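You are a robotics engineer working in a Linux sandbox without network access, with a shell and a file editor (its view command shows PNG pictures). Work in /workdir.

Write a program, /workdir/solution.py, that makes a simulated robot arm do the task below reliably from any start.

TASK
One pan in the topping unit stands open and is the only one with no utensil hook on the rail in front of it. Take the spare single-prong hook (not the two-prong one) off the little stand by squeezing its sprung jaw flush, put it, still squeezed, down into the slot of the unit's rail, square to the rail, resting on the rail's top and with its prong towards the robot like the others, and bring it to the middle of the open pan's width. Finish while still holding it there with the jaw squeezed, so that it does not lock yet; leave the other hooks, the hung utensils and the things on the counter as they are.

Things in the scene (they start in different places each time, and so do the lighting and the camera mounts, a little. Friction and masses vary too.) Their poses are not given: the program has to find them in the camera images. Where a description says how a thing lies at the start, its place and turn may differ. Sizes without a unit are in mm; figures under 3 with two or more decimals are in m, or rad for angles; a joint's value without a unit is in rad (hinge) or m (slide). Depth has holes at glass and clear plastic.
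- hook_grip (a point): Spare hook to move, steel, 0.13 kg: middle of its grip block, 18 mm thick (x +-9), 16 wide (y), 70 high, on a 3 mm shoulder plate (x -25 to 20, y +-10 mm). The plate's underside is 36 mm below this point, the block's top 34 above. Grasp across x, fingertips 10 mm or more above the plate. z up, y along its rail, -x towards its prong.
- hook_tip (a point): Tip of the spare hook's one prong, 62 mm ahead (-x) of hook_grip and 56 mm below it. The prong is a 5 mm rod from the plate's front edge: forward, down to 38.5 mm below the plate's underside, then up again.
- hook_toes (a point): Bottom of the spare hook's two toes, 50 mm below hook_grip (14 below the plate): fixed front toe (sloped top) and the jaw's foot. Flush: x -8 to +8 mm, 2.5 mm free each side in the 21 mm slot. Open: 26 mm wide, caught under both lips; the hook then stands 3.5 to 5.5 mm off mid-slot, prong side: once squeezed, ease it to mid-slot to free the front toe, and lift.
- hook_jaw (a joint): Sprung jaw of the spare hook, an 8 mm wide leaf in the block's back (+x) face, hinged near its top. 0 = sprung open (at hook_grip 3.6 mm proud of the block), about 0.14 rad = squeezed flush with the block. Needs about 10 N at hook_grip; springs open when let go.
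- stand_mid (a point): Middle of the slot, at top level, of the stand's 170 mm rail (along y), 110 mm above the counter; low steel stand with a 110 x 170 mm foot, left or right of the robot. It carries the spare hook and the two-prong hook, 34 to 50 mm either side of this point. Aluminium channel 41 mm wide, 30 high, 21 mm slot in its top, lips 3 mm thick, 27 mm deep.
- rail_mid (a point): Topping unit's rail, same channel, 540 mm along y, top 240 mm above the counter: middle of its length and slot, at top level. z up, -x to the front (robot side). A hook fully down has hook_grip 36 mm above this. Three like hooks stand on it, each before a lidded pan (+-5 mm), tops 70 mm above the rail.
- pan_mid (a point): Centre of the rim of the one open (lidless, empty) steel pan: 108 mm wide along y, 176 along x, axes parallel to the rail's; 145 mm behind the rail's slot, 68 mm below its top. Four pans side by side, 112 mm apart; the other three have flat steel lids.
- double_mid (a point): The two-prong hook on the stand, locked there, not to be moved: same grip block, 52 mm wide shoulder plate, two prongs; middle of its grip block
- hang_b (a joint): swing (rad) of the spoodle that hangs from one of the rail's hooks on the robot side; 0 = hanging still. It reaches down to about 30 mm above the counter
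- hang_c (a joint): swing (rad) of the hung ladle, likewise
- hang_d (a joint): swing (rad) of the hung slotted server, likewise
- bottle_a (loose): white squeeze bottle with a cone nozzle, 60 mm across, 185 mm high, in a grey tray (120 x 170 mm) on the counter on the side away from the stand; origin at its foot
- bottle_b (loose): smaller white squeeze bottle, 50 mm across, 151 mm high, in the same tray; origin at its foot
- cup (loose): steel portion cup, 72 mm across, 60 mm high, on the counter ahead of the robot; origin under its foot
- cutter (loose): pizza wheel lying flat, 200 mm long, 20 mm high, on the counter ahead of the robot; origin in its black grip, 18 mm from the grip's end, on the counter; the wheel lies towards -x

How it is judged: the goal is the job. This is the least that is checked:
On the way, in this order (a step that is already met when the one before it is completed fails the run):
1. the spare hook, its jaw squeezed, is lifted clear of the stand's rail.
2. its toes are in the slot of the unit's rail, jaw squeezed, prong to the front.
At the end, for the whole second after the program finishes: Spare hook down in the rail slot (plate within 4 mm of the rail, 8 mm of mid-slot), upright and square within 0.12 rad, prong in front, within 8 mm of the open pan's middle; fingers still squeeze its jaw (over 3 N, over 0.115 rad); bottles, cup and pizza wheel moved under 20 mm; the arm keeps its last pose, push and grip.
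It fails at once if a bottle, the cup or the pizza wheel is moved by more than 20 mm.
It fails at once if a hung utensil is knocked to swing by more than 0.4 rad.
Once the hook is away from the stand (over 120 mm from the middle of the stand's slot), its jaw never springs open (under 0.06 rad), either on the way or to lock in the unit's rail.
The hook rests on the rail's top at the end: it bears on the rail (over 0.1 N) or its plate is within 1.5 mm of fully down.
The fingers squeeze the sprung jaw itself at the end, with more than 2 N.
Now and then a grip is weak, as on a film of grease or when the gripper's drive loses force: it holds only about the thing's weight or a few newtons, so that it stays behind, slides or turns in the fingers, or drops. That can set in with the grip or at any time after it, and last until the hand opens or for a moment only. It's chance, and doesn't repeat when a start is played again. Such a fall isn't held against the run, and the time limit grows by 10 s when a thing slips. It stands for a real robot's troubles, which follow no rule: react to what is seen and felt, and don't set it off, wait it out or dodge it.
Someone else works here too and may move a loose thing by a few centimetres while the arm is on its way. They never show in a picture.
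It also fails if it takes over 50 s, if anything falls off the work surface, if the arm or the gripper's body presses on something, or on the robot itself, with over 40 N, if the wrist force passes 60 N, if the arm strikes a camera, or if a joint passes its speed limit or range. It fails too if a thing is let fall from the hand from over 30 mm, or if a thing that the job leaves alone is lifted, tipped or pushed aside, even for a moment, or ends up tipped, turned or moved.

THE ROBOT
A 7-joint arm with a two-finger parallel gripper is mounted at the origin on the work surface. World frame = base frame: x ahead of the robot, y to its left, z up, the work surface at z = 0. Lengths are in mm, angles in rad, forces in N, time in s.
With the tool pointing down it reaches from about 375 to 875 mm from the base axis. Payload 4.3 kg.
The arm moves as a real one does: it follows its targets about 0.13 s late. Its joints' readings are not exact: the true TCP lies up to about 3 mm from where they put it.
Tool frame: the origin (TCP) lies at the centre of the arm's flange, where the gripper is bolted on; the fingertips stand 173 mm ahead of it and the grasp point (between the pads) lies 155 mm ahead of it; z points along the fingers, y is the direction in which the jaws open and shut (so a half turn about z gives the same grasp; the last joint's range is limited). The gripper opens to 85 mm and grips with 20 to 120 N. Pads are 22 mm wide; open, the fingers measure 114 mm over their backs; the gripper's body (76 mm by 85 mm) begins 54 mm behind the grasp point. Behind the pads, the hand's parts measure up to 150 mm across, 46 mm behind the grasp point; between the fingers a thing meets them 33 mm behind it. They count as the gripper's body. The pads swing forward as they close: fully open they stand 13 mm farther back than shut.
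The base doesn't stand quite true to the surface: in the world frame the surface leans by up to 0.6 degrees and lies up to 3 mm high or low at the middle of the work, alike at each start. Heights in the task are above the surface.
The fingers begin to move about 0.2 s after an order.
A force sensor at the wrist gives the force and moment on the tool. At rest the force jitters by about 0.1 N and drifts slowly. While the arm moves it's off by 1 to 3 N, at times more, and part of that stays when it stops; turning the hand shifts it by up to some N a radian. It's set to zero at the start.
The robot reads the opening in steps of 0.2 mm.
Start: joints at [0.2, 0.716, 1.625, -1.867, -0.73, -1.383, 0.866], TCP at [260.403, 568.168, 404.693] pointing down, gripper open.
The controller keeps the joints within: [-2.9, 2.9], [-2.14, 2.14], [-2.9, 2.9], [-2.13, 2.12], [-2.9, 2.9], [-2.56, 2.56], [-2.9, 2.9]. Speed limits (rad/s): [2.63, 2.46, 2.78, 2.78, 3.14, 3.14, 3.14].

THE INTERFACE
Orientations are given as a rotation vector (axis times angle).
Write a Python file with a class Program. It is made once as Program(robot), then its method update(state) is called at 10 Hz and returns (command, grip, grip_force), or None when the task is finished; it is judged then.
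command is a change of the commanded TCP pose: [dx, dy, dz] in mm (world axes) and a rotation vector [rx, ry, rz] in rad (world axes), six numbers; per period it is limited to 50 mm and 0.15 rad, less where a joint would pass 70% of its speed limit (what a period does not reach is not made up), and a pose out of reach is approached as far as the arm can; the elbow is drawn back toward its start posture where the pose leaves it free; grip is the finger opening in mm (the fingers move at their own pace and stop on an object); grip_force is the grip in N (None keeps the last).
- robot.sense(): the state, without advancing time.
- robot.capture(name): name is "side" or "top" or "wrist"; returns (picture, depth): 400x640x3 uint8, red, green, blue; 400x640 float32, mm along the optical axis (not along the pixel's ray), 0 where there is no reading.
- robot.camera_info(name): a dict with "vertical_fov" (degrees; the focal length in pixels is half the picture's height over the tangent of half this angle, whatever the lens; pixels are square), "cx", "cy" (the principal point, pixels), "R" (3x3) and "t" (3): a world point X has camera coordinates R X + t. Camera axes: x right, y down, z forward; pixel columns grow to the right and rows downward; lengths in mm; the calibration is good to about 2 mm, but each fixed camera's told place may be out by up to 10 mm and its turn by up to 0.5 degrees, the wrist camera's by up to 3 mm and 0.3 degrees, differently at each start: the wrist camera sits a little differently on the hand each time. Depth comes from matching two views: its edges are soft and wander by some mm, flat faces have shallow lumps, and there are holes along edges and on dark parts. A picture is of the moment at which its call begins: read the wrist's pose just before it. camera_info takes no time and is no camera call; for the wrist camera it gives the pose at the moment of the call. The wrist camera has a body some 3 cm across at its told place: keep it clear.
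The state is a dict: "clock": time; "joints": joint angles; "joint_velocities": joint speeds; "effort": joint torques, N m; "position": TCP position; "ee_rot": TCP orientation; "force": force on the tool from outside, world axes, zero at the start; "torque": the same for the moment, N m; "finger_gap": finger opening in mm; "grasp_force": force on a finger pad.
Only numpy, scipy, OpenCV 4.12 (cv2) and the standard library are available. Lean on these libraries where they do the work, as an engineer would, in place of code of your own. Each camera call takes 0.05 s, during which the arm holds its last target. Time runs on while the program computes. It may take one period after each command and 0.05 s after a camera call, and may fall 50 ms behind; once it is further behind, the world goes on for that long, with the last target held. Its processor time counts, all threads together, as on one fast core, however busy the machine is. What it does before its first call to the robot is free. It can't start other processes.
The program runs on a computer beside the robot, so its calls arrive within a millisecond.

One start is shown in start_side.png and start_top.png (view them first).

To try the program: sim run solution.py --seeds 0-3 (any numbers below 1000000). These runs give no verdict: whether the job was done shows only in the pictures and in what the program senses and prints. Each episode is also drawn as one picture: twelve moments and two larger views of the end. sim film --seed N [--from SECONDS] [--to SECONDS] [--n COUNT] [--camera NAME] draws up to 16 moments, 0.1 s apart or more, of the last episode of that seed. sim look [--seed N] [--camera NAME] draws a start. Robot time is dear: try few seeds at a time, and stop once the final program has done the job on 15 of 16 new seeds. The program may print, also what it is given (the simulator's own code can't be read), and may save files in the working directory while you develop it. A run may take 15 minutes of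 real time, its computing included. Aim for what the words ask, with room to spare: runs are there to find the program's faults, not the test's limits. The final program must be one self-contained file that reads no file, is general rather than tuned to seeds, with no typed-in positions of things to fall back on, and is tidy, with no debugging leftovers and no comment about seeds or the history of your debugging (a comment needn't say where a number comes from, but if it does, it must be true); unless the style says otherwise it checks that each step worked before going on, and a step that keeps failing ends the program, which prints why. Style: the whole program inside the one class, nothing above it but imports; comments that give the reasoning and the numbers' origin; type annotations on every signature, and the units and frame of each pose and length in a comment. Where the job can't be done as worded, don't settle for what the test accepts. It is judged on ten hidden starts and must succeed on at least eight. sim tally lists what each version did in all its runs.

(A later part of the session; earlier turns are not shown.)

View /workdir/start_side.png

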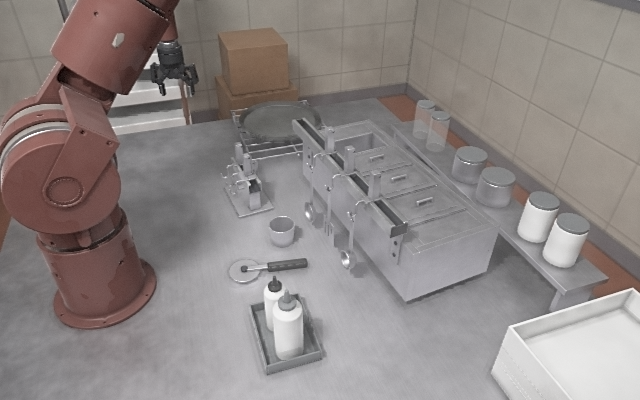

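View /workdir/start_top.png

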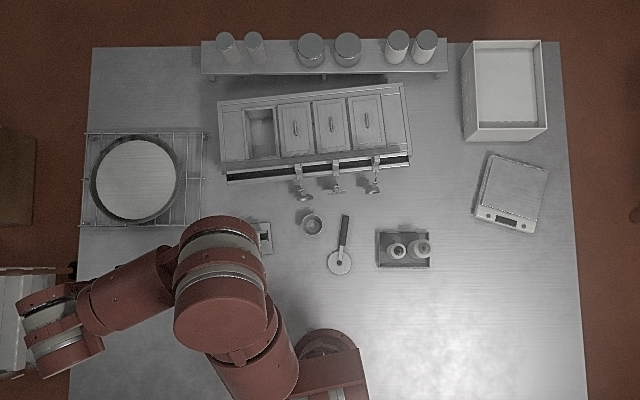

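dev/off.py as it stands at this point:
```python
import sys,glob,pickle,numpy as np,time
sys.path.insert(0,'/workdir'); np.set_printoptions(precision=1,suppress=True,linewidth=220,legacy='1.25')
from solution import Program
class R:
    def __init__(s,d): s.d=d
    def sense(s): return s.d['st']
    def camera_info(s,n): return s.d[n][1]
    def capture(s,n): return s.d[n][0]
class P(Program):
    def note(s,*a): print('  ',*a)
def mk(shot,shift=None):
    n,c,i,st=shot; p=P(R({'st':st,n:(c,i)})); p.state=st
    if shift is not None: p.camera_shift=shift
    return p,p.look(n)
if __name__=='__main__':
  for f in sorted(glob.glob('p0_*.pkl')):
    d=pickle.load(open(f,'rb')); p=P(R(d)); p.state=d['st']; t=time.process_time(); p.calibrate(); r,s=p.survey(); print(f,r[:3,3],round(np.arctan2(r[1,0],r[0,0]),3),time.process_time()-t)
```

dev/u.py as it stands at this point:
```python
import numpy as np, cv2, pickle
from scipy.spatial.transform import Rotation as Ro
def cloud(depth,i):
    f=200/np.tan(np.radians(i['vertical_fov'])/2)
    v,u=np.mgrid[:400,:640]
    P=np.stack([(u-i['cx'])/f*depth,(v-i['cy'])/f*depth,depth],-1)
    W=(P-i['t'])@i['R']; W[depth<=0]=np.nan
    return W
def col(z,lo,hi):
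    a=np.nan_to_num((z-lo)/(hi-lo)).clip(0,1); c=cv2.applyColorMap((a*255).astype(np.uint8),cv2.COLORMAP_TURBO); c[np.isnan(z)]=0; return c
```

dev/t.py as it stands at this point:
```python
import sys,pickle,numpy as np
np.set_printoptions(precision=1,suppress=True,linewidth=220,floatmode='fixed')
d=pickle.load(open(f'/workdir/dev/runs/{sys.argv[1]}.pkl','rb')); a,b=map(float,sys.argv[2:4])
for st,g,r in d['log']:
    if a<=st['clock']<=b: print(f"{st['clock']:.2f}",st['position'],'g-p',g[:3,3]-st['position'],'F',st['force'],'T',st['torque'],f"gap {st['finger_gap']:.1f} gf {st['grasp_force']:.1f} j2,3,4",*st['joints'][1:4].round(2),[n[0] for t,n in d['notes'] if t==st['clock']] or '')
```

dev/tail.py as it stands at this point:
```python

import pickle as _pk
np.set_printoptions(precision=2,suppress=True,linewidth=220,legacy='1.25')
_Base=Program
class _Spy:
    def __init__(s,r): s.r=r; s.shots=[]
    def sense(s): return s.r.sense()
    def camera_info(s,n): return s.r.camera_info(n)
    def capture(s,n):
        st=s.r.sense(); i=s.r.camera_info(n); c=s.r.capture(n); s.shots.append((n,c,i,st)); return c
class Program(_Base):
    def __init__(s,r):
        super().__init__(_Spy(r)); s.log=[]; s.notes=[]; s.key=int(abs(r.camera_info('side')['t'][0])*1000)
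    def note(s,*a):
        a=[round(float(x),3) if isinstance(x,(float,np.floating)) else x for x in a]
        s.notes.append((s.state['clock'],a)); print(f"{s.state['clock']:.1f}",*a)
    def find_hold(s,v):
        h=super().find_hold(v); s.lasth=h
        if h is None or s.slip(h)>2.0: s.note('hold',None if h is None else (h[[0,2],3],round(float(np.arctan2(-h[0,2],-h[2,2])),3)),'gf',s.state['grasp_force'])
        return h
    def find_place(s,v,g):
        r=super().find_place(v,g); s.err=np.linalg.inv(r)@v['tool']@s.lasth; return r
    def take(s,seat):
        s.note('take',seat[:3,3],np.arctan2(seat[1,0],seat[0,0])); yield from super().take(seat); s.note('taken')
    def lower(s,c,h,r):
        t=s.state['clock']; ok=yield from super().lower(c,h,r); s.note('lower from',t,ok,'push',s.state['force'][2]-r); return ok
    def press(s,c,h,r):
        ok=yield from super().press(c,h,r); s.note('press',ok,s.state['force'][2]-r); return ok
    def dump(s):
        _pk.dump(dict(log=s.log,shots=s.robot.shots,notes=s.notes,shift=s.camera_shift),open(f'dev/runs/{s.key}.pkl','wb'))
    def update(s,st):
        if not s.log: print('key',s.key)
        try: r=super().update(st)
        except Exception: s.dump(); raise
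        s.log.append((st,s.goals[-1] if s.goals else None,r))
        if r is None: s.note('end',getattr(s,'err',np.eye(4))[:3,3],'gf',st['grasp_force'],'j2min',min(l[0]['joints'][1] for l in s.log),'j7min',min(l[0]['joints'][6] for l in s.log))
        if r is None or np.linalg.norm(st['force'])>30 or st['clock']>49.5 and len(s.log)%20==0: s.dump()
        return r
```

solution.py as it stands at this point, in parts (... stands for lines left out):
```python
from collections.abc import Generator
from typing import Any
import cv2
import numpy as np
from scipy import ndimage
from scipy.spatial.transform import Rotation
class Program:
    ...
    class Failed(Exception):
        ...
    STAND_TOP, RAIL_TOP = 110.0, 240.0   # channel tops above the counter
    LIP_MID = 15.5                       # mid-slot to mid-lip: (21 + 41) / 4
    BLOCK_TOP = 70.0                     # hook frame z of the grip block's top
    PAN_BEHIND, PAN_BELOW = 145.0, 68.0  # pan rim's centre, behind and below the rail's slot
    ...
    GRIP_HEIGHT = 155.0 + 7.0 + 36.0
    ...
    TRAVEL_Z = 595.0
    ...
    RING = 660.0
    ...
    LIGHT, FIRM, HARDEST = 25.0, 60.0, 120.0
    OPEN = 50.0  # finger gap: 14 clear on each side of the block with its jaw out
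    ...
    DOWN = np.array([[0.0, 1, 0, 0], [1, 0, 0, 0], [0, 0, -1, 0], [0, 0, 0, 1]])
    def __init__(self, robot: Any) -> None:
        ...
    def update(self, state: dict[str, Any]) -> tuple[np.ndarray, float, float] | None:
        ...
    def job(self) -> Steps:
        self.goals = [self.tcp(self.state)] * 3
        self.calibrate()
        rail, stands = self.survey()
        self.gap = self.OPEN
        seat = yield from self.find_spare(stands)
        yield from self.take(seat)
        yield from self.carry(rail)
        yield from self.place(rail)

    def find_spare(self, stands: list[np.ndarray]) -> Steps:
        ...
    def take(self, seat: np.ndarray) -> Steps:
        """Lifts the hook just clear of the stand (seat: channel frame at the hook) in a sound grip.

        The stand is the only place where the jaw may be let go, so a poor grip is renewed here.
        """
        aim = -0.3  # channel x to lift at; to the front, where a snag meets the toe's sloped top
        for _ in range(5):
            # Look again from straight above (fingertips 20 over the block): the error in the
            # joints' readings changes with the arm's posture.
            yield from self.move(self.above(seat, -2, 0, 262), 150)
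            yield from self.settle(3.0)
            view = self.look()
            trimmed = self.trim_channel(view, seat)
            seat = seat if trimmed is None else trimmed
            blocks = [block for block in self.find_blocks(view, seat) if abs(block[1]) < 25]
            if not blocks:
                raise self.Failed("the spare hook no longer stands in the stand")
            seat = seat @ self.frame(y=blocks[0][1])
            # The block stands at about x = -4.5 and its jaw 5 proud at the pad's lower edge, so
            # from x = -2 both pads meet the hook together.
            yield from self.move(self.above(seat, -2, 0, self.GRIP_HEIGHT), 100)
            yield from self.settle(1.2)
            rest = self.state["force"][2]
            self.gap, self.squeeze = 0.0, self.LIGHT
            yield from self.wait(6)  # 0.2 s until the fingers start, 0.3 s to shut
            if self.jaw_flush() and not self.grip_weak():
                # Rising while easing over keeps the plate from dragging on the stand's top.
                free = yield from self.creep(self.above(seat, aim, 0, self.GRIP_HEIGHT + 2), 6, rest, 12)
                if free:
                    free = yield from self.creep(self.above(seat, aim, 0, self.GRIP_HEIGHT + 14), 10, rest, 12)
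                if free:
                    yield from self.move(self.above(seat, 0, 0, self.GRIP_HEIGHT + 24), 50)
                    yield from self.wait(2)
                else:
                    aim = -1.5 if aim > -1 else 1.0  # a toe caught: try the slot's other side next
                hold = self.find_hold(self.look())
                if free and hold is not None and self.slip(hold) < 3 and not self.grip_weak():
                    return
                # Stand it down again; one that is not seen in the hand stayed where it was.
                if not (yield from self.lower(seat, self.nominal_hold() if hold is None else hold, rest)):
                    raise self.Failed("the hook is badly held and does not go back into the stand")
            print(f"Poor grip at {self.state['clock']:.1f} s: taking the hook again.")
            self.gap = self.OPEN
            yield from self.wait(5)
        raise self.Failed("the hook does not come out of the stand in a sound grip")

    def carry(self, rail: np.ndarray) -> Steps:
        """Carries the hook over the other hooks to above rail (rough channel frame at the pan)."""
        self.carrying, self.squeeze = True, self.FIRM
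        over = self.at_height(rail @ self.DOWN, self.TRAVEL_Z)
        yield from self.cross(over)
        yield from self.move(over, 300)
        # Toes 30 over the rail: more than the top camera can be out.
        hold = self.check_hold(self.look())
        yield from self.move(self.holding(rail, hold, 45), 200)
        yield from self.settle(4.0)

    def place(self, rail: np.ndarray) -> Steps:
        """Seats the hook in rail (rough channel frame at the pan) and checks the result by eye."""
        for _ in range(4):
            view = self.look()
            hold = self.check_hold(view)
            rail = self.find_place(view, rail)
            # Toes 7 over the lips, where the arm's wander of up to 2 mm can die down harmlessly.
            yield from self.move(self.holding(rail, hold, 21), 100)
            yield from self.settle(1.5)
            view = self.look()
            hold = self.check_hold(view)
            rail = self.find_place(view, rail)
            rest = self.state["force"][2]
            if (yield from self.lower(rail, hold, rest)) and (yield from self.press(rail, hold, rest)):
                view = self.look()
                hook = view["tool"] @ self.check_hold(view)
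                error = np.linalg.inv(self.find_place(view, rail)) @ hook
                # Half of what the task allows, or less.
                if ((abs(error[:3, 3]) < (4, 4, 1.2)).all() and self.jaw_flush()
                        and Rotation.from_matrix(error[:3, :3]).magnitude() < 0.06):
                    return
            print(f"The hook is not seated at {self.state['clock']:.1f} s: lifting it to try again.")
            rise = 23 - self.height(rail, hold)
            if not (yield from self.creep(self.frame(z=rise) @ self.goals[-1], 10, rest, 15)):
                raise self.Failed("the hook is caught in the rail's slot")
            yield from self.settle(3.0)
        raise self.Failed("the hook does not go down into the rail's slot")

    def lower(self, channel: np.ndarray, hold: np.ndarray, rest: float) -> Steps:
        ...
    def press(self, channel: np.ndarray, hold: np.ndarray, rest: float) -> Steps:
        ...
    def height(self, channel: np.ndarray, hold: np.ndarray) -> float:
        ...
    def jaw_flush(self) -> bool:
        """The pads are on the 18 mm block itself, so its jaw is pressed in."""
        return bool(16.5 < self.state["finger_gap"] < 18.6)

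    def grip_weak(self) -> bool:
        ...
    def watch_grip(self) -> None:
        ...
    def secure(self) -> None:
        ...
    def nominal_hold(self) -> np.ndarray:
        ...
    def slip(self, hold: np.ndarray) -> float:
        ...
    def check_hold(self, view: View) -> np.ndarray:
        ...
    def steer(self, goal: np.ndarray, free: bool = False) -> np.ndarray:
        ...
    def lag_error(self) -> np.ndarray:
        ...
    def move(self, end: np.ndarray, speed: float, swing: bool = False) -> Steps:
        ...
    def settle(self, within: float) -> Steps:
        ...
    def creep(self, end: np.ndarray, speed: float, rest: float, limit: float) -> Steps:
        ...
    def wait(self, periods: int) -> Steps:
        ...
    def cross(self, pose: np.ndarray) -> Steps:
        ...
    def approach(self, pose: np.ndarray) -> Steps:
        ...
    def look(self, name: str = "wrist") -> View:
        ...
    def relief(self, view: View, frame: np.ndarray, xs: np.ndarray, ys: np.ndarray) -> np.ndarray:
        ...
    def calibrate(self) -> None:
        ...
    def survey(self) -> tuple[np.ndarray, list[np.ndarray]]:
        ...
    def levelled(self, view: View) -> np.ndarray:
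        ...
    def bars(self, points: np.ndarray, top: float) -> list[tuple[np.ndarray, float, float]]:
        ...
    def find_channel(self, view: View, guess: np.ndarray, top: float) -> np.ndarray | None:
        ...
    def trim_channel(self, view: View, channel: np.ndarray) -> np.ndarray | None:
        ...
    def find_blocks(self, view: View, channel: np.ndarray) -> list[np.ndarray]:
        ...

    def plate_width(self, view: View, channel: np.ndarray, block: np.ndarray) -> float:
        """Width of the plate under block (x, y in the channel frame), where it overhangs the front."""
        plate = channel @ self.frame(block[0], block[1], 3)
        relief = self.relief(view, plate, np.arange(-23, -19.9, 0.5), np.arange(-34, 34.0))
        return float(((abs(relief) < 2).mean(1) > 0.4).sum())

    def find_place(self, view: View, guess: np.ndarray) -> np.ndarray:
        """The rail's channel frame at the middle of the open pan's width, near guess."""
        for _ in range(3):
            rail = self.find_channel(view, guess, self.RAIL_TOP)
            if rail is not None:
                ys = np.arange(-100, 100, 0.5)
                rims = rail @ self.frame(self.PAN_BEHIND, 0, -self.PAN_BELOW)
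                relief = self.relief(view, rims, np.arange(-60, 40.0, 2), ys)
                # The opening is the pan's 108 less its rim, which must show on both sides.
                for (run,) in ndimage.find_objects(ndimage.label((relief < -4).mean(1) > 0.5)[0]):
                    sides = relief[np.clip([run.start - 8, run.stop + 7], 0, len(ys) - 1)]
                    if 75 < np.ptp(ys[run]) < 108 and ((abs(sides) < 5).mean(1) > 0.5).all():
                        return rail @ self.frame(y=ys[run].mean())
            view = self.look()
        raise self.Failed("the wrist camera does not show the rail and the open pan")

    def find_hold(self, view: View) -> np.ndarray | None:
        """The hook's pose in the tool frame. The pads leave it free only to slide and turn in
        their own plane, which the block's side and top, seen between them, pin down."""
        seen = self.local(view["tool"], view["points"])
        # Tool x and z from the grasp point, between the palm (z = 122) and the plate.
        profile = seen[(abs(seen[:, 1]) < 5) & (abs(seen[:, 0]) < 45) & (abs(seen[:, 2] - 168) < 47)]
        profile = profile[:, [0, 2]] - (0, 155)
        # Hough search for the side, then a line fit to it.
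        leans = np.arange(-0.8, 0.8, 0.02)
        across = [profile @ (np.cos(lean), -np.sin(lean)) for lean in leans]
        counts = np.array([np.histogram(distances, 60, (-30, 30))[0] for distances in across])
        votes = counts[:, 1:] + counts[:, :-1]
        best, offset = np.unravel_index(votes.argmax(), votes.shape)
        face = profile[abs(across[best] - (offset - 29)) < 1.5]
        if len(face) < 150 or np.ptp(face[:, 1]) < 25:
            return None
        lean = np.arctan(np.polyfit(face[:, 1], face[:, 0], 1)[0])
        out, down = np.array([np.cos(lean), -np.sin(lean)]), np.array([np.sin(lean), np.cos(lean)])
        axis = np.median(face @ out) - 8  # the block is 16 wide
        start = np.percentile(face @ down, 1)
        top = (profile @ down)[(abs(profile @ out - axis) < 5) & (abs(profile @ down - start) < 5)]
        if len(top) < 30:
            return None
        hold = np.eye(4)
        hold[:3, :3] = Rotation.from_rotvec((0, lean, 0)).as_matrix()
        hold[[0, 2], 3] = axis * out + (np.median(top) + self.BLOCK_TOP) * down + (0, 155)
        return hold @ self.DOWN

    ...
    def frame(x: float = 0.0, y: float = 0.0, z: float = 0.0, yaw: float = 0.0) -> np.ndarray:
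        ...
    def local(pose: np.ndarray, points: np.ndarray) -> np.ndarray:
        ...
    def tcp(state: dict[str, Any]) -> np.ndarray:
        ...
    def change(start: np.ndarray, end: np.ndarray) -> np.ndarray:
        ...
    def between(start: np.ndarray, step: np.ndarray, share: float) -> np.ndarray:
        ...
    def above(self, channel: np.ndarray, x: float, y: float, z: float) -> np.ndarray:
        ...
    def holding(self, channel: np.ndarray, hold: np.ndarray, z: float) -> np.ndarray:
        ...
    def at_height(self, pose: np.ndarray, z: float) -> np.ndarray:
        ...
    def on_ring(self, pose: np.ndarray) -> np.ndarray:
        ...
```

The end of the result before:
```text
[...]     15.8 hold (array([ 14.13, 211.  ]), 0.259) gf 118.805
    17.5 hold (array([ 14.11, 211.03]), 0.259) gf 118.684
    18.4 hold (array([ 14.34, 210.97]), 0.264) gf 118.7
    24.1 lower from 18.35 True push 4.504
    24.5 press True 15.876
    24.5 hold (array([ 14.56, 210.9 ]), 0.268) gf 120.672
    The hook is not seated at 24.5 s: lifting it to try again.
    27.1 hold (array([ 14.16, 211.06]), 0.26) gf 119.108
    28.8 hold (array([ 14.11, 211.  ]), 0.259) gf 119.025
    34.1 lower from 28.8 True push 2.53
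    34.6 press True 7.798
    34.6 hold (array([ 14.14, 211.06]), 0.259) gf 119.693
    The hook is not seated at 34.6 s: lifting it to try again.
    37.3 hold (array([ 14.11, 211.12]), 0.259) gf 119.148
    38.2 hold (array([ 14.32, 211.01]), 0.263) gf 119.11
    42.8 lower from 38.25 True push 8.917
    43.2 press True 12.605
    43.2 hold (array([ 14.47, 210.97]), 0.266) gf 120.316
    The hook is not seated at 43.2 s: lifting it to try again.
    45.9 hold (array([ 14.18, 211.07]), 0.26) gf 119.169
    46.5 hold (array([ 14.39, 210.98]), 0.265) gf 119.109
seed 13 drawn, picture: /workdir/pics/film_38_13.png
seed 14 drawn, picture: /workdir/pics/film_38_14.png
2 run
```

```bash
cd /workdir/dev; cat > e.py <<'E'
from off import *
from u import col
import cv2
from scipy.spatial.transform import Rotation
rows=[]
for key,t in ((493801,16.5),(493801,18.1),(506336,24.4)):
    d=pickle.load(open(f'runs/{key}.pkl','rb')); sh=[s for s in d['shots'] if s[3]['clock']>=t][0]
    p,v=mk(sh,d['shift']); h=p.find_hold(v); hook=v['tool']@h
    g=p.frame(hook[0,3],hook[1,3],240,np.arctan2(hook[1,0],hook[0,0])); r=p.find_channel(v,g,240)
    print(key,sh[3]['clock'],v['camera'][:3,3],hook[:3,3],r is None)
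    if r is not None:
        e=np.linalg.inv(r)@hook; print(e[:3,3],Rotation.from_matrix(e[:3,:3]).as_rotvec()*1000)
        try: print(np.linalg.inv(p.find_place(v,g))@hook[:,3])
        except Exception as x: print(x)
    rows.append(np.hstack([sh[1][0][...,::-1],col(v['heights'],150,320)]))
cv2.imwrite('o.png',np.vstack(rows))
E
python3 e.py
```

View /workdir/dev/o.png

```text
493801 16.65 [608.3  62.3 565.4] [621.2 -19.9 385.1] False
[  6.9  -0.  144.6] [-228.4    0.2   -0.8]
[  6.9 -10.  144.6   1. ]
493801 18.2 [605.8  36.5 478.9] [620.7  -2.6 284.7] False
[ 5.5  0.  43.3] [-1.5  1.7  0.5]
the wrist camera does not show the rail and the open pan
Traceback (most recent call last):
  File "/workdir/dev/e.py", line 7, in <module>
    d=pickle.load(open(f'runs/{key}.pkl','rb')); sh=[s for s in d['shots'] if s[3]['clock']>=t][0]
                                                    ~~~~~~~~~~~~~~~~~~~~~~~~~~~~~~~~~~~~~~~~~~~^^^
IndexError: list index out of range
```

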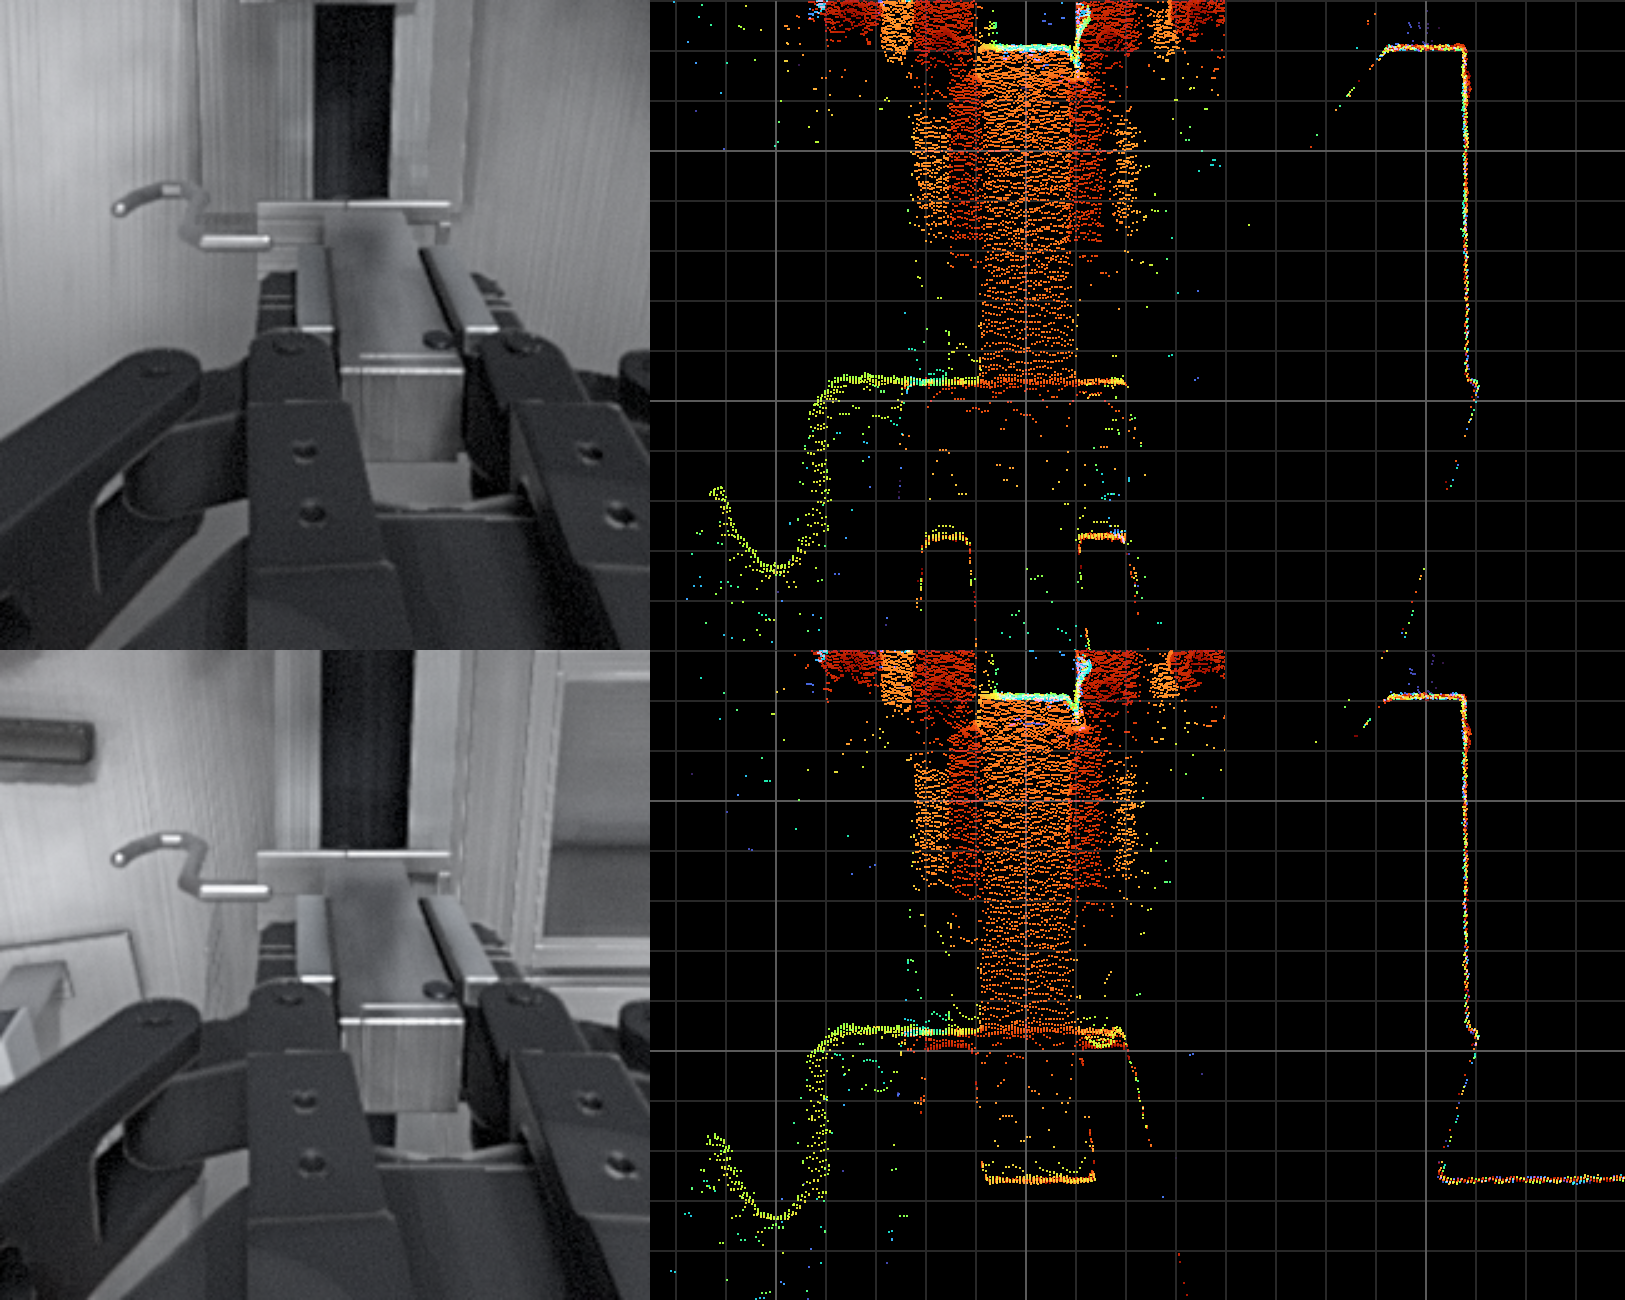

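```bash
cd /workdir; python3 dev/t.py 493801 10.5 18.3 | cut -c1-150 | awk 'NR%10==1'; sed -i 's/,(506336,24.4))/)/' dev/e.py; cd dev; python3 e.py >/dev/null
```

View /workdir/dev/o.png

```text
10.55 [382.6 150.9 342.9] g-p [-0.1 -0.5  1.7] F [-0.3 -1.6 -1.1] T [-0.2  0.0  0.0] gap 17.5 gf 29.4 j2,3,4 0.29 -0.02 -2.1 ['taken']
11.60 [380.8 150.3 518.9] g-p [ 1.8  0.0 51.3] F [-0.2 -1.7 -1.5] T [-0.2  0.0  0.0] gap 16.8 gf 64.1 j2,3,4 0.05 -0.01 -1.86 
12.65 [406.9 161.9 596.5] g-p [38.4 13.1 -1.5] F [ 0.0 -1.7 -1.2] T [-0.2  0.1  0.0] gap 15.9 gf 118.4 j2,3,4 -0.03 0.41 -1.74 
13.65 [588.2 233.9 595.7] g-p [20.9  5.5 -0.7] F [ 0.5 -2.2 -3.4] T [-0.2 -0.0  0.0] gap 15.9 gf 118.5 j2,3,4 0.32 0.91 -1.38 
14.65 [629.0 197.2 593.4] g-p [ 12.1 -40.4   1.6] F [ 0.2 -1.5 -1.7] T [-0.2  0.0  0.0] gap 15.9 gf 118.8 j2,3,4 0.42 1.2 -1.36 
15.65 [660.0  11.0 595.6] g-p [  0.0 -13.8  -0.6] F [ 0.1 -2.1 -1.8] T [-0.0 -0.0  0.0] gap 15.9 gf 118.8 j2,3,4 0.49 1.35 -1.35 
16.65 [622.1  -4.0 596.0] g-p [-0.6 -0.3 -2.1] F [ 0.2 -0.6 -0.6] T [0.0 0.0 0.0] gap 15.9 gf 118.8 j2,3,4 0.41 1.49 -1.49 ['hold']
17.70 [619.2 -30.4 513.9] g-p [  0.8  -4.2 -15.1] F [ 0.7 -1.3 -2.2] T [-0.2  0.0  0.0] gap 15.9 gf 118.6 j2,3,4 0.51 1.59 -1.67
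```

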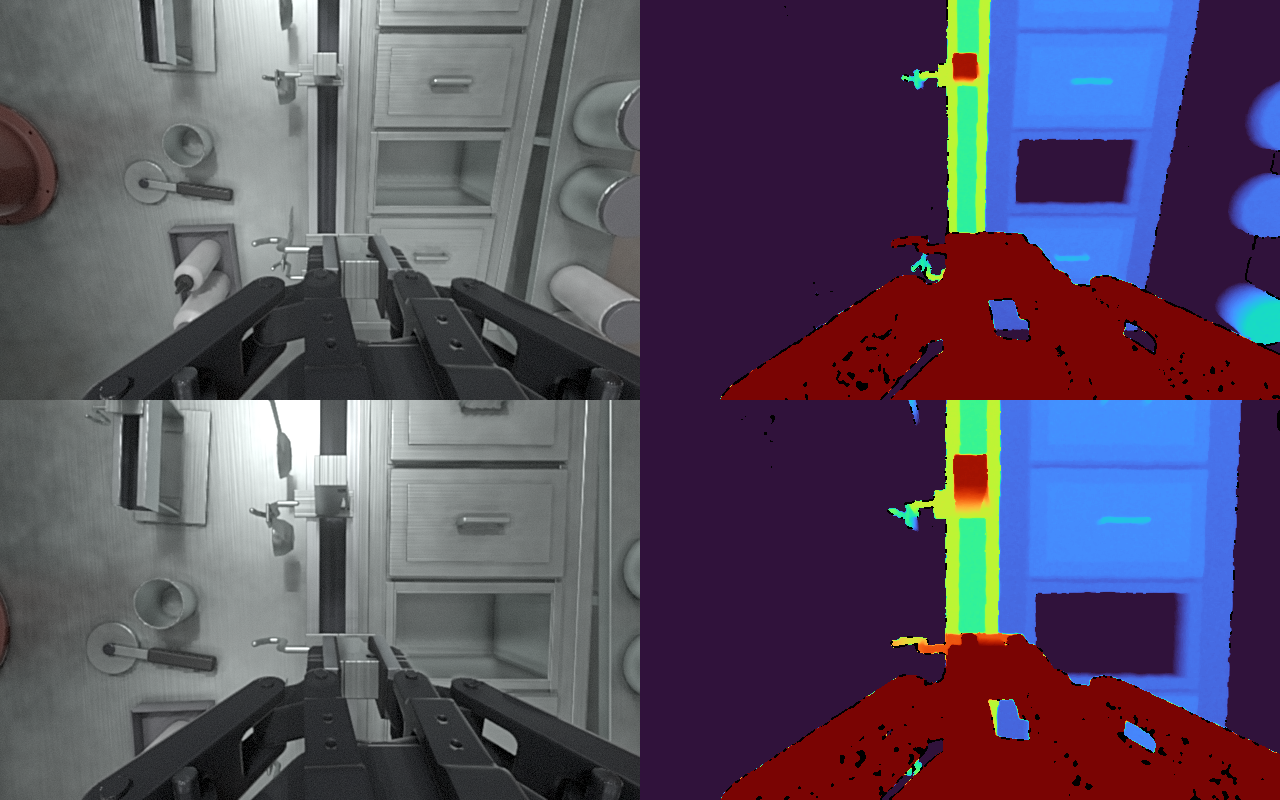

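```bash
cd /workdir; python3 - <<'E'
s=open('solution.py').read()
def rep(a,b):
    global s
    assert s.count(a)==1,a
    s=s.replace(a,b)
a=s.index("    def find_place("); b=s.index("    def find_hold(")
s=s[:a]+'''    def find_place(self, view: View, guess: np.ndarray, pan_known: bool = True) -> np.ndarray:
        """The rail's channel frame at the middle of the open pan's width, near guess. If pan_known,
        guess keeps its place along the rail when a finger hides the pan's rim."""
        for _ in range(3):
            rail = self.find_channel(view, guess, self.RAIL_TOP)
            middle = None if rail is None else self.find_pan(view, rail)
            if middle is not None:
                return rail @ self.frame(y=middle)
            if rail is not None and pan_known:
                return rail
            view = self.look()
        raise self.Failed("the wrist camera does not show the rail and the open pan")

    def find_pan(self, view: View, rail: np.ndarray) -> float | None:
        """y of the open pan's middle in the channel frame rail."""
        ys = np.arange(-100, 100, 0.5)
        rims = rail @ self.frame(self.PAN_BEHIND, 0, -self.PAN_BELOW)
        relief = self.relief(view, rims, np.arange(-60, 40.0, 2), ys)
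        # The opening is the pan's 108 less its rim, which must show on both sides.
        for (run,) in ndimage.find_objects(ndimage.label((relief < -4).mean(1) > 0.5)[0]):
            sides = relief[np.clip([run.start - 8, run.stop + 7], 0, len(ys) - 1)]
            if 75 < np.ptp(ys[run]) < 108 and ((abs(sides) < 5).mean(1) > 0.5).all():
                return float(ys[run].mean())
        return None

'''+s[b:]
rep('''        # Toes 30 over the rail: more than the top camera can be out.
        hold = self.check_hold(self.look())
        yield from self.move(self.holding(rail, hold, 45), 200)
        yield from self.settle(4.0)
''','''        yield from self.wait(2)
        # From up here the whole pan shows clear of the fingers.
        view = self.look()
        hold = self.check_hold(view)
        rail = self.find_place(view, rail, pan_known=False)
        # Toes 20 over the rail, in case the hook slides as the arm brakes.
        yield from self.move(self.holding(rail, hold, 34), 200)
        yield from self.settle(4.0)
        return rail
''')
rep("        yield from self.carry(rail)","        rail = yield from self.carry(rail)")
rep('''"""Carries the hook over the other hooks to above rail (rough channel frame at the pan)."""''','''"""Carries the hook to above rail (rough channel frame at the pan); returns that frame, refined."""''')
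rep("Seats the hook in rail (rough channel frame at the pan)","Seats the hook in rail (channel frame at the pan)")
rep('''        """The pads are on the 18 mm block itself, so its jaw is pressed in."""
        return bool(16.5 <''','''        """The pads are on the 18 mm block itself, so its jaw is in. They give 2 mm at 120 N."""
        return bool(14.5 <''')
open('solution.py','w').write(s)
t=open('dev/tail.py').read()
t=t.replace("def find_place(s,v,g):\n        r=super().find_place(v,g)","def find_place(s,v,g,**k):\n        r=super().find_place(v,g,**k)")
open('dev/tail.py','w').write(t)
E
cat > dev/inj3.py <<'E'
# first grasp feels weak; on the second the hook stays behind in the stand
_P=Program
class Program(_P):
    n=0; m=0
    def grip_weak(s):
        s.n+=1
        return s.n==1 or super().grip_weak()
    def creep(s,end,speed,rest,limit):
        if limit==12 and s.m==0: s.m=1; s.gap=34.0; yield from s.wait(3)
        return (yield from super().creep(end,speed,rest,limit))
    def wait(s,n):
        if n==2 and s.m==1: s.m=2; s.gap=0.0; n=6
        yield from super().wait(n)
E
cat solution.py dev/tail.py dev/inj3.py > dev/w3.py; cat solution.py dev/tail.py dev/inj2.py > dev/w2.py
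sim run dev/w2.py --seeds 13-14 | grep -v printed; sim run dev/w3.py --seeds 16 | grep -v printed
```

```text
seed 13: ran (26.15 s)
  peaks (forces smoothed over 0.04 s; joint_speed as a share of its limit): {'wrist_N': 9.78, 'joint_speed': 0.63}
    key 493801
    3.8 take [386.69 188.1  110.67] -0.11
    10.6 taken
    12.0 hold (array([-14.78, 210.66]), -0.225) gf 64.081
    The grip is giving way at 12.0 s: going on gently.
    16.9 hold (array([-14.81, 210.95]), -0.224) gf 118.78
    18.4 hold (array([-14.65, 210.93]), -0.223) gf 118.636
    19.2 hold (array([-14.7 , 210.96]), -0.223) gf 118.64
    24.4 lower from 19.25 True push 5.147
    24.8 press True 7.616
    24.8 hold (array([-14.7 , 210.88]), -0.223) gf 119.755
    The hook is seated and held, at 24.8 s.
    24.8 end [-0.85  1.23 -0.25] gf 119.755 j2min -0.056 j7min -1.403
seed 14: ran (25.95 s)
  peaks (forces smoothed over 0.04 s; joint_speed as a share of its limit): {'wrist_N': 12.68, 'joint_speed': 0.6}
    key 506336
    3.5 take [403.44 310.16 108.97] -0.202
    9.7 taken
    11.1 hold (array([ 14.4 , 210.78]), 0.266) gf 64.185
    The grip is giving way at 11.1 s: going on gently.
    16.1 hold (array([ 14.04, 211.07]), 0.258) gf 118.811
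    17.7 hold (array([ 14.11, 211.07]), 0.259) gf 118.684
    18.4 hold (array([ 14.1 , 211.07]), 0.259) gf 118.689
    24.2 lower from 18.45 True push 3.669
    24.6 press True 13.746
    24.6 hold (array([ 14.47, 210.88]), 0.266) gf 120.392
    The hook is seated and held, at 24.6 s.
    24.6 end [-0.07 -0.02 -0.2 ] gf 120.392 j2min 0.109 j7min -0.865
seed 13 drawn, picture: /workdir/pics/film_40_13.png
seed 14 drawn, picture: /workdir/pics/film_40_14.png
2 run
seed 16: ran (40.2 s)
  peaks (forces smoothed over 0.04 s; joint_speed as a share of its limit): {'wrist_N': 13.14, 'joint_speed': 0.76}
    key 486025
    7.5 take [ 371.53 -322.8   109.02] 0.273
    Poor grip at 12.4 s: taking the hook again.
    18.8 hold (array([  0.98, 222.51]), 0.013) gf 27.819
    18.9 lower from 18.8 True push 10.48
    Poor grip at 18.9 s: taking the hook again.
    24.6 taken
    38.5 lower from 32.5 True push 5.853
    38.9 press True 8.431
    The hook is seated and held, at 38.9 s.
    38.9 end [ 0.71 -0.57 -0.14] gf 65.036 j2min 0.052 j7min -2.36
seed 16 drawn, picture: /workdir/pics/film_41_16.png
1 run
```

```bash
cd /workdir; sed -i 's/self.state\["finger_gap"\] < 18.6/self.state["finger_gap"] < 18.3/' solution.py; md5sum solution.py; sim run solution.py --seeds 100-107 | grep -v printed
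```

```text
ab37fe9c97ce165832dfd7b2c1e3f7dc  solution.py
seed 100: ran (25.05 s)
  peaks (forces smoothed over 0.04 s; joint_speed as a share of its limit): {'wrist_N': 8.1, 'joint_speed': 0.69}
    The hook is seated and held, at 23.7 s.
seed 101: ran (29.65 s)
  peaks (forces smoothed over 0.04 s; joint_speed as a share of its limit): {'wrist_N': 7.37, 'joint_speed': 0.79}
    The hook is seated and held, at 28.3 s.
seed 102: ran (28.25 s)
  peaks (forces smoothed over 0.04 s; joint_speed as a share of its limit): {'wrist_N': 8.19, 'joint_speed': 0.74}
    The hook is seated and held, at 26.9 s.
seed 103: ran (23.65 s)
  peaks (forces smoothed over 0.04 s; joint_speed as a share of its limit): {'wrist_N': 7.2, 'joint_speed': 0.66}
    The hook is seated and held, at 22.3 s.
seed 104: ran (28.65 s)
  peaks (forces smoothed over 0.04 s; joint_speed as a share of its limit): {'wrist_N': 9.25, 'joint_speed': 0.65}
    The hook is seated and held, at 27.3 s.
seed 105: ran (27.75 s)
  peaks (forces smoothed over 0.04 s; joint_speed as a share of its limit): {'wrist_N': 5.77, 'joint_speed': 0.67}
    The hook is seated and held, at 26.4 s.
seed 106: ran (28.25 s)
  peaks (forces smoothed over 0.04 s; joint_speed as a share of its limit): {'wrist_N': 7.11, 'joint_speed': 0.65}
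    The hook is seated and held, at 26.9 s.
seed 107: ran (24.95 s)
  peaks (forces smoothed over 0.04 s; joint_speed as a share of its limit): {'wrist_N': 8.86, 'joint_speed': 0.65}
    The hook is seated and held, at 23.6 s.
seed 100 drawn, picture: /workdir/pics/film_49_100.png
seed 101 drawn, picture: /workdir/pics/film_49_101.png
seed 102 drawn, picture: /workdir/pics/film_49_102.png
seed 103 drawn, picture: /workdir/pics/film_49_103.png
seed 104 drawn, picture: /workdir/pics/film_49_104.png
seed 105 drawn, picture: /workdir/pics/film_49_105.png
seed 106 drawn, picture: /workdir/pics/film_49_106.png
seed 107 drawn, picture: /workdir/pics/film_49_107.png
8 run
```

```bash
cd /workdir; sim run solution.py --seeds 108-115 | grep -v -e printed; python3 - <<'E'
import cv2,glob,numpy as np
ims=[]
for s in range(100,116):
    im=cv2.imread(sorted(glob.glob(f'/workdir/pics/film_*_{s}.png'))[-1]); t=cv2.resize(im[675:,:600],(480,360)); cv2.putText(t,str(s),(400,25),0,0.8,(0,255,255),2); ims.append(t)
cv2.imwrite('/workdir/dev/ends.png',np.vstack([np.hstack(ims[k:k+4]) for k in range(0,16,4)]))
E
```

View /workdir/dev/ends.png

View /workdir/pics/film_49_101.png

```text
seed 108: ran (27.65 s)
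  peaks (forces smoothed over 0.04 s; joint_speed as a share of its limit): {'wrist_N': 7.38, 'joint_speed': 0.65}
    The hook is seated and held, at 26.3 s.
seed 109: ran (28.65 s)
  peaks (forces smoothed over 0.04 s; joint_speed as a share of its limit): {'wrist_N': 8.49, 'joint_speed': 0.65}
    The hook is seated and held, at 27.3 s.
seed 110: ran (23.65 s)
  peaks (forces smoothed over 0.04 s; joint_speed as a share of its limit): {'wrist_N': 7.75, 'joint_speed': 0.67}
    The hook is seated and held, at 22.3 s.
seed 111: ran (26.35 s)
  peaks (forces smoothed over 0.04 s; joint_speed as a share of its limit): {'wrist_N': 9.55, 'joint_speed': 0.7}
    The hook is seated and held, at 25.0 s.
seed 112: ran (26.25 s)
  peaks (forces smoothed over 0.04 s; joint_speed as a share of its limit): {'wrist_N': 13.98, 'joint_speed': 0.67}
    The hook is seated and held, at 24.9 s.
seed 113: ran (22.85 s)
  peaks (forces smoothed over 0.04 s; joint_speed as a share of its limit): {'wrist_N': 9.11, 'joint_speed': 0.67}
    The hook is seated and held, at 21.5 s.
seed 114: ran (34.55 s)
  peaks (forces smoothed over 0.04 s; joint_speed as a share of its limit): {'wrist_N': 7.55, 'joint_speed': 0.61}
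    Poor grip at 13.5 s: taking the hook again.
    The hook is seated and held, at 33.2 s.
seed 115: ran (24.25 s)
  peaks (forces smoothed over 0.04 s; joint_speed as a share of its limit): {'wrist_N': 7.32, 'joint_speed': 0.62}
    The hook is seated and held, at 22.9 s.
seed 108 drawn, picture: /workdir/pics/film_57_108.png
seed 109 drawn, picture: /workdir/pics/film_57_109.png
seed 110 drawn, picture: /workdir/pics/film_57_110.png
seed 111 drawn, picture: /workdir/pics/film_57_111.png
seed 112 drawn, picture: /workdir/pics/film_57_112.png
seed 113 drawn, picture: /workdir/pics/film_57_113.png
seed 114 drawn, picture: /workdir/pics/film_57_114.png
seed 115 drawn, picture: /workdir/pics/film_57_115.png
8 run
```

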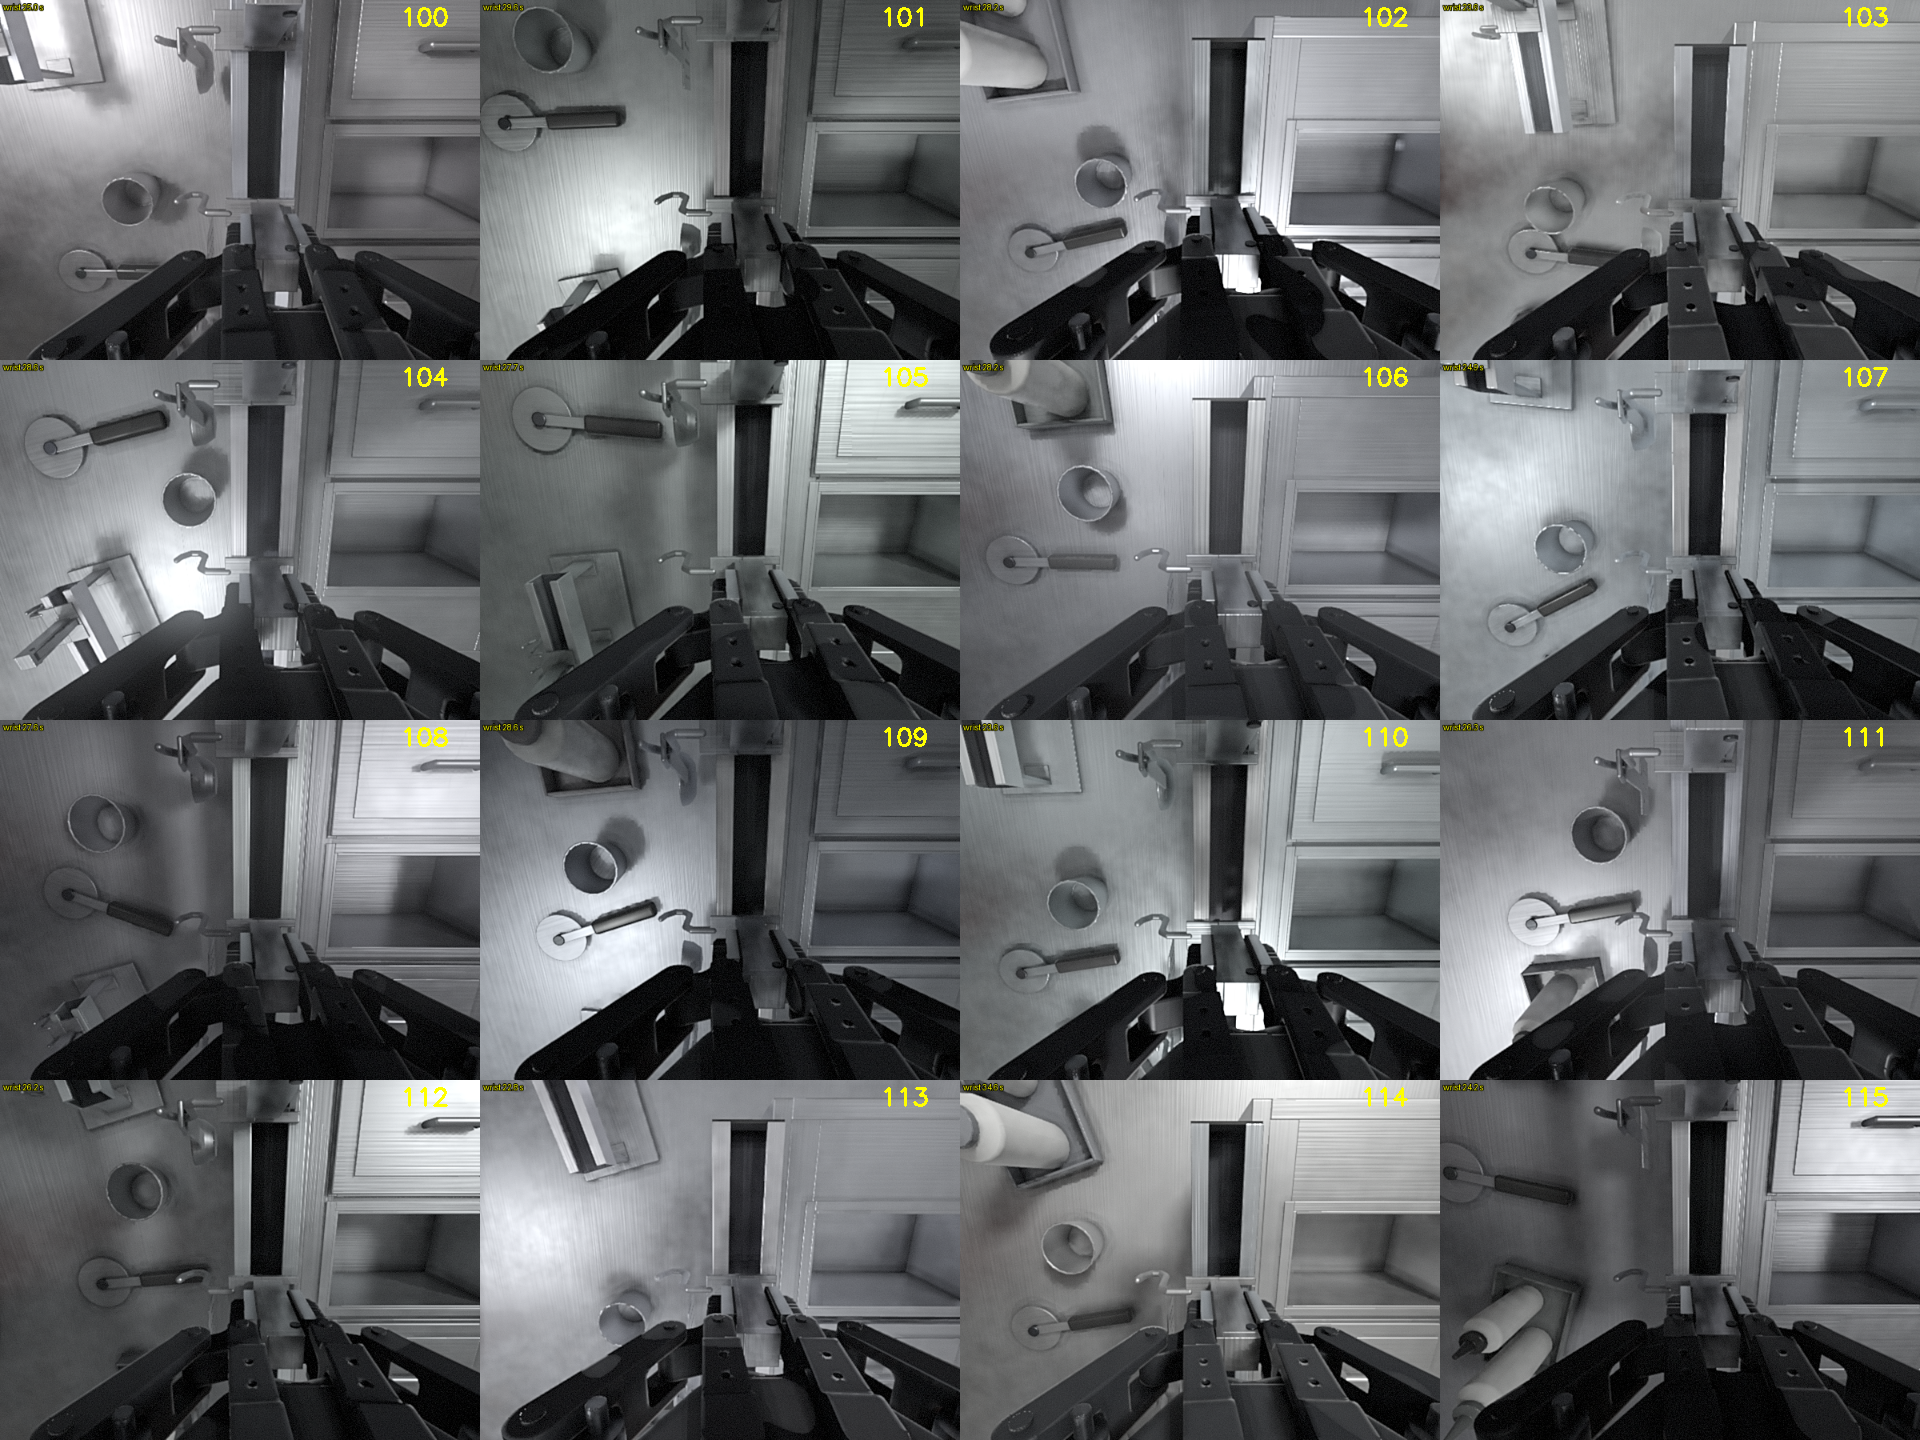

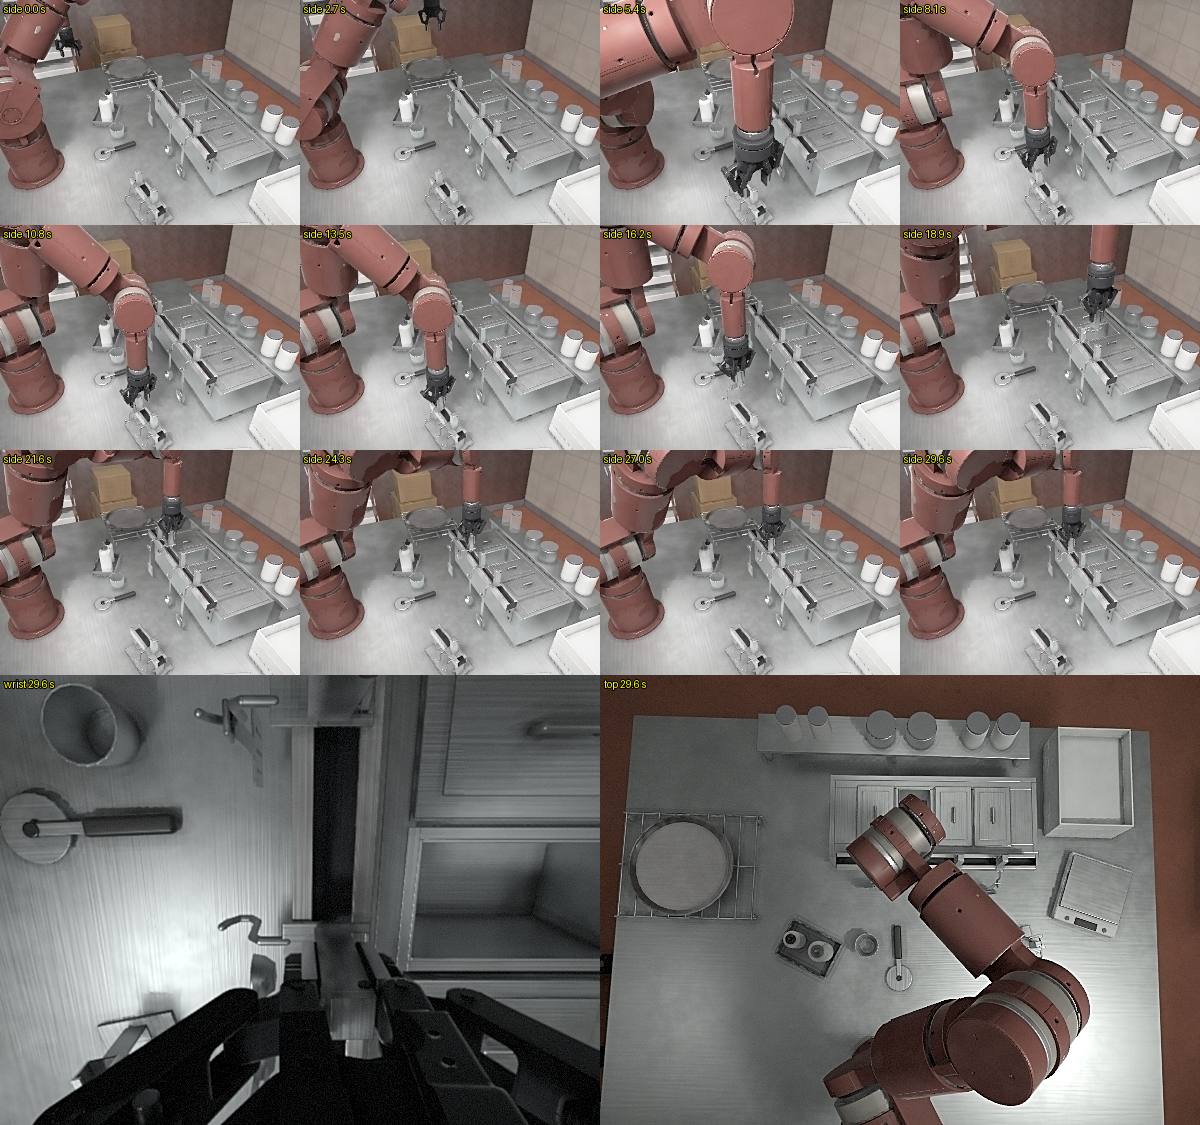

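```bash
cd /workdir; sim tally solution.py; md5sum solution.py; grep -n -i -e seed -e "note(" -e pickle -e "open(" solution.py; head -12 solution.py; wc -l solution.py
```

```text
versions 1-1: 3 runs
version 2, dev/probe1.py: 1 runs, on seeds 0; peak wrist force 60 N, highest fall 0 mm, largest shift of a thing to be left alone 0 mm
version 3, dev/probe1.py: 1 runs, on seeds 2; peak wrist force 2 N, highest fall 0 mm, largest shift of a thing to be left alone 0 mm
version 4, dev/probe2.py: 1 runs, on seeds 1; peak wrist force 4 N, highest fall 0 mm, largest shift of a thing to be left alone 0 mm
version 5, dev/probe0.py: 10 runs, on seeds 3-12; peak wrist force 0 N, highest fall 0 mm, largest shift of a thing to be left alone 0 mm
version 6, dev/wrapped.py: 2 runs, on seeds 1-2; peak wrist force 52 N, highest fall 0 mm, largest shift of a thing to be left alone 0 mm
version 7, dev/wrapped.py: 8 runs, on seeds 2-9; peak wrist force 14 N, highest fall 0 mm, largest shift of a thing to be left alone 0 mm
version 8, dev/wrapped.py: 8 runs, on seeds 10-17; peak wrist force 21 N, highest fall 0 mm, largest shift of a thing to be left alone 0 mm
version 9, dev/w1.py: 2 runs, on seeds 11-12; peak wrist force 16 N, highest fall 0 mm, largest shift of a thing to be left alone 0 mm
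version 10, dev/w2.py: 2 runs, on seeds 13-14; peak wrist force 15 N, highest fall 0 mm, largest shift of a thing to be left alone 0 mm
version 11, dev/w2.py: 2 runs, on seeds 13-14; peak wrist force 13 N, highest fall 0 mm, largest shift of a thing to be left alone 0 mm
version 12, dev/w3.py: 1 runs, on seeds 16; peak wrist force 13 N, highest fall 0 mm, largest shift of a thing to be left alone 0 mm
version 13, solution.py as it stands: 16 runs, on seeds 100-115; peak wrist force 14 N, highest fall 0 mm, largest shift of a thing to be left alone 0 mm
ab37fe9c97ce165832dfd7b2c1e3f7dc  solution.py
from collections.abc import Generator
from typing import Any

import cv2
import numpy as np
from scipy import ndimage
from scipy.spatial.transform import Rotation


class Program:
    """Moves the spare hook from its stand into the unit's rail, in front of the open pan.

626 solution.py
```

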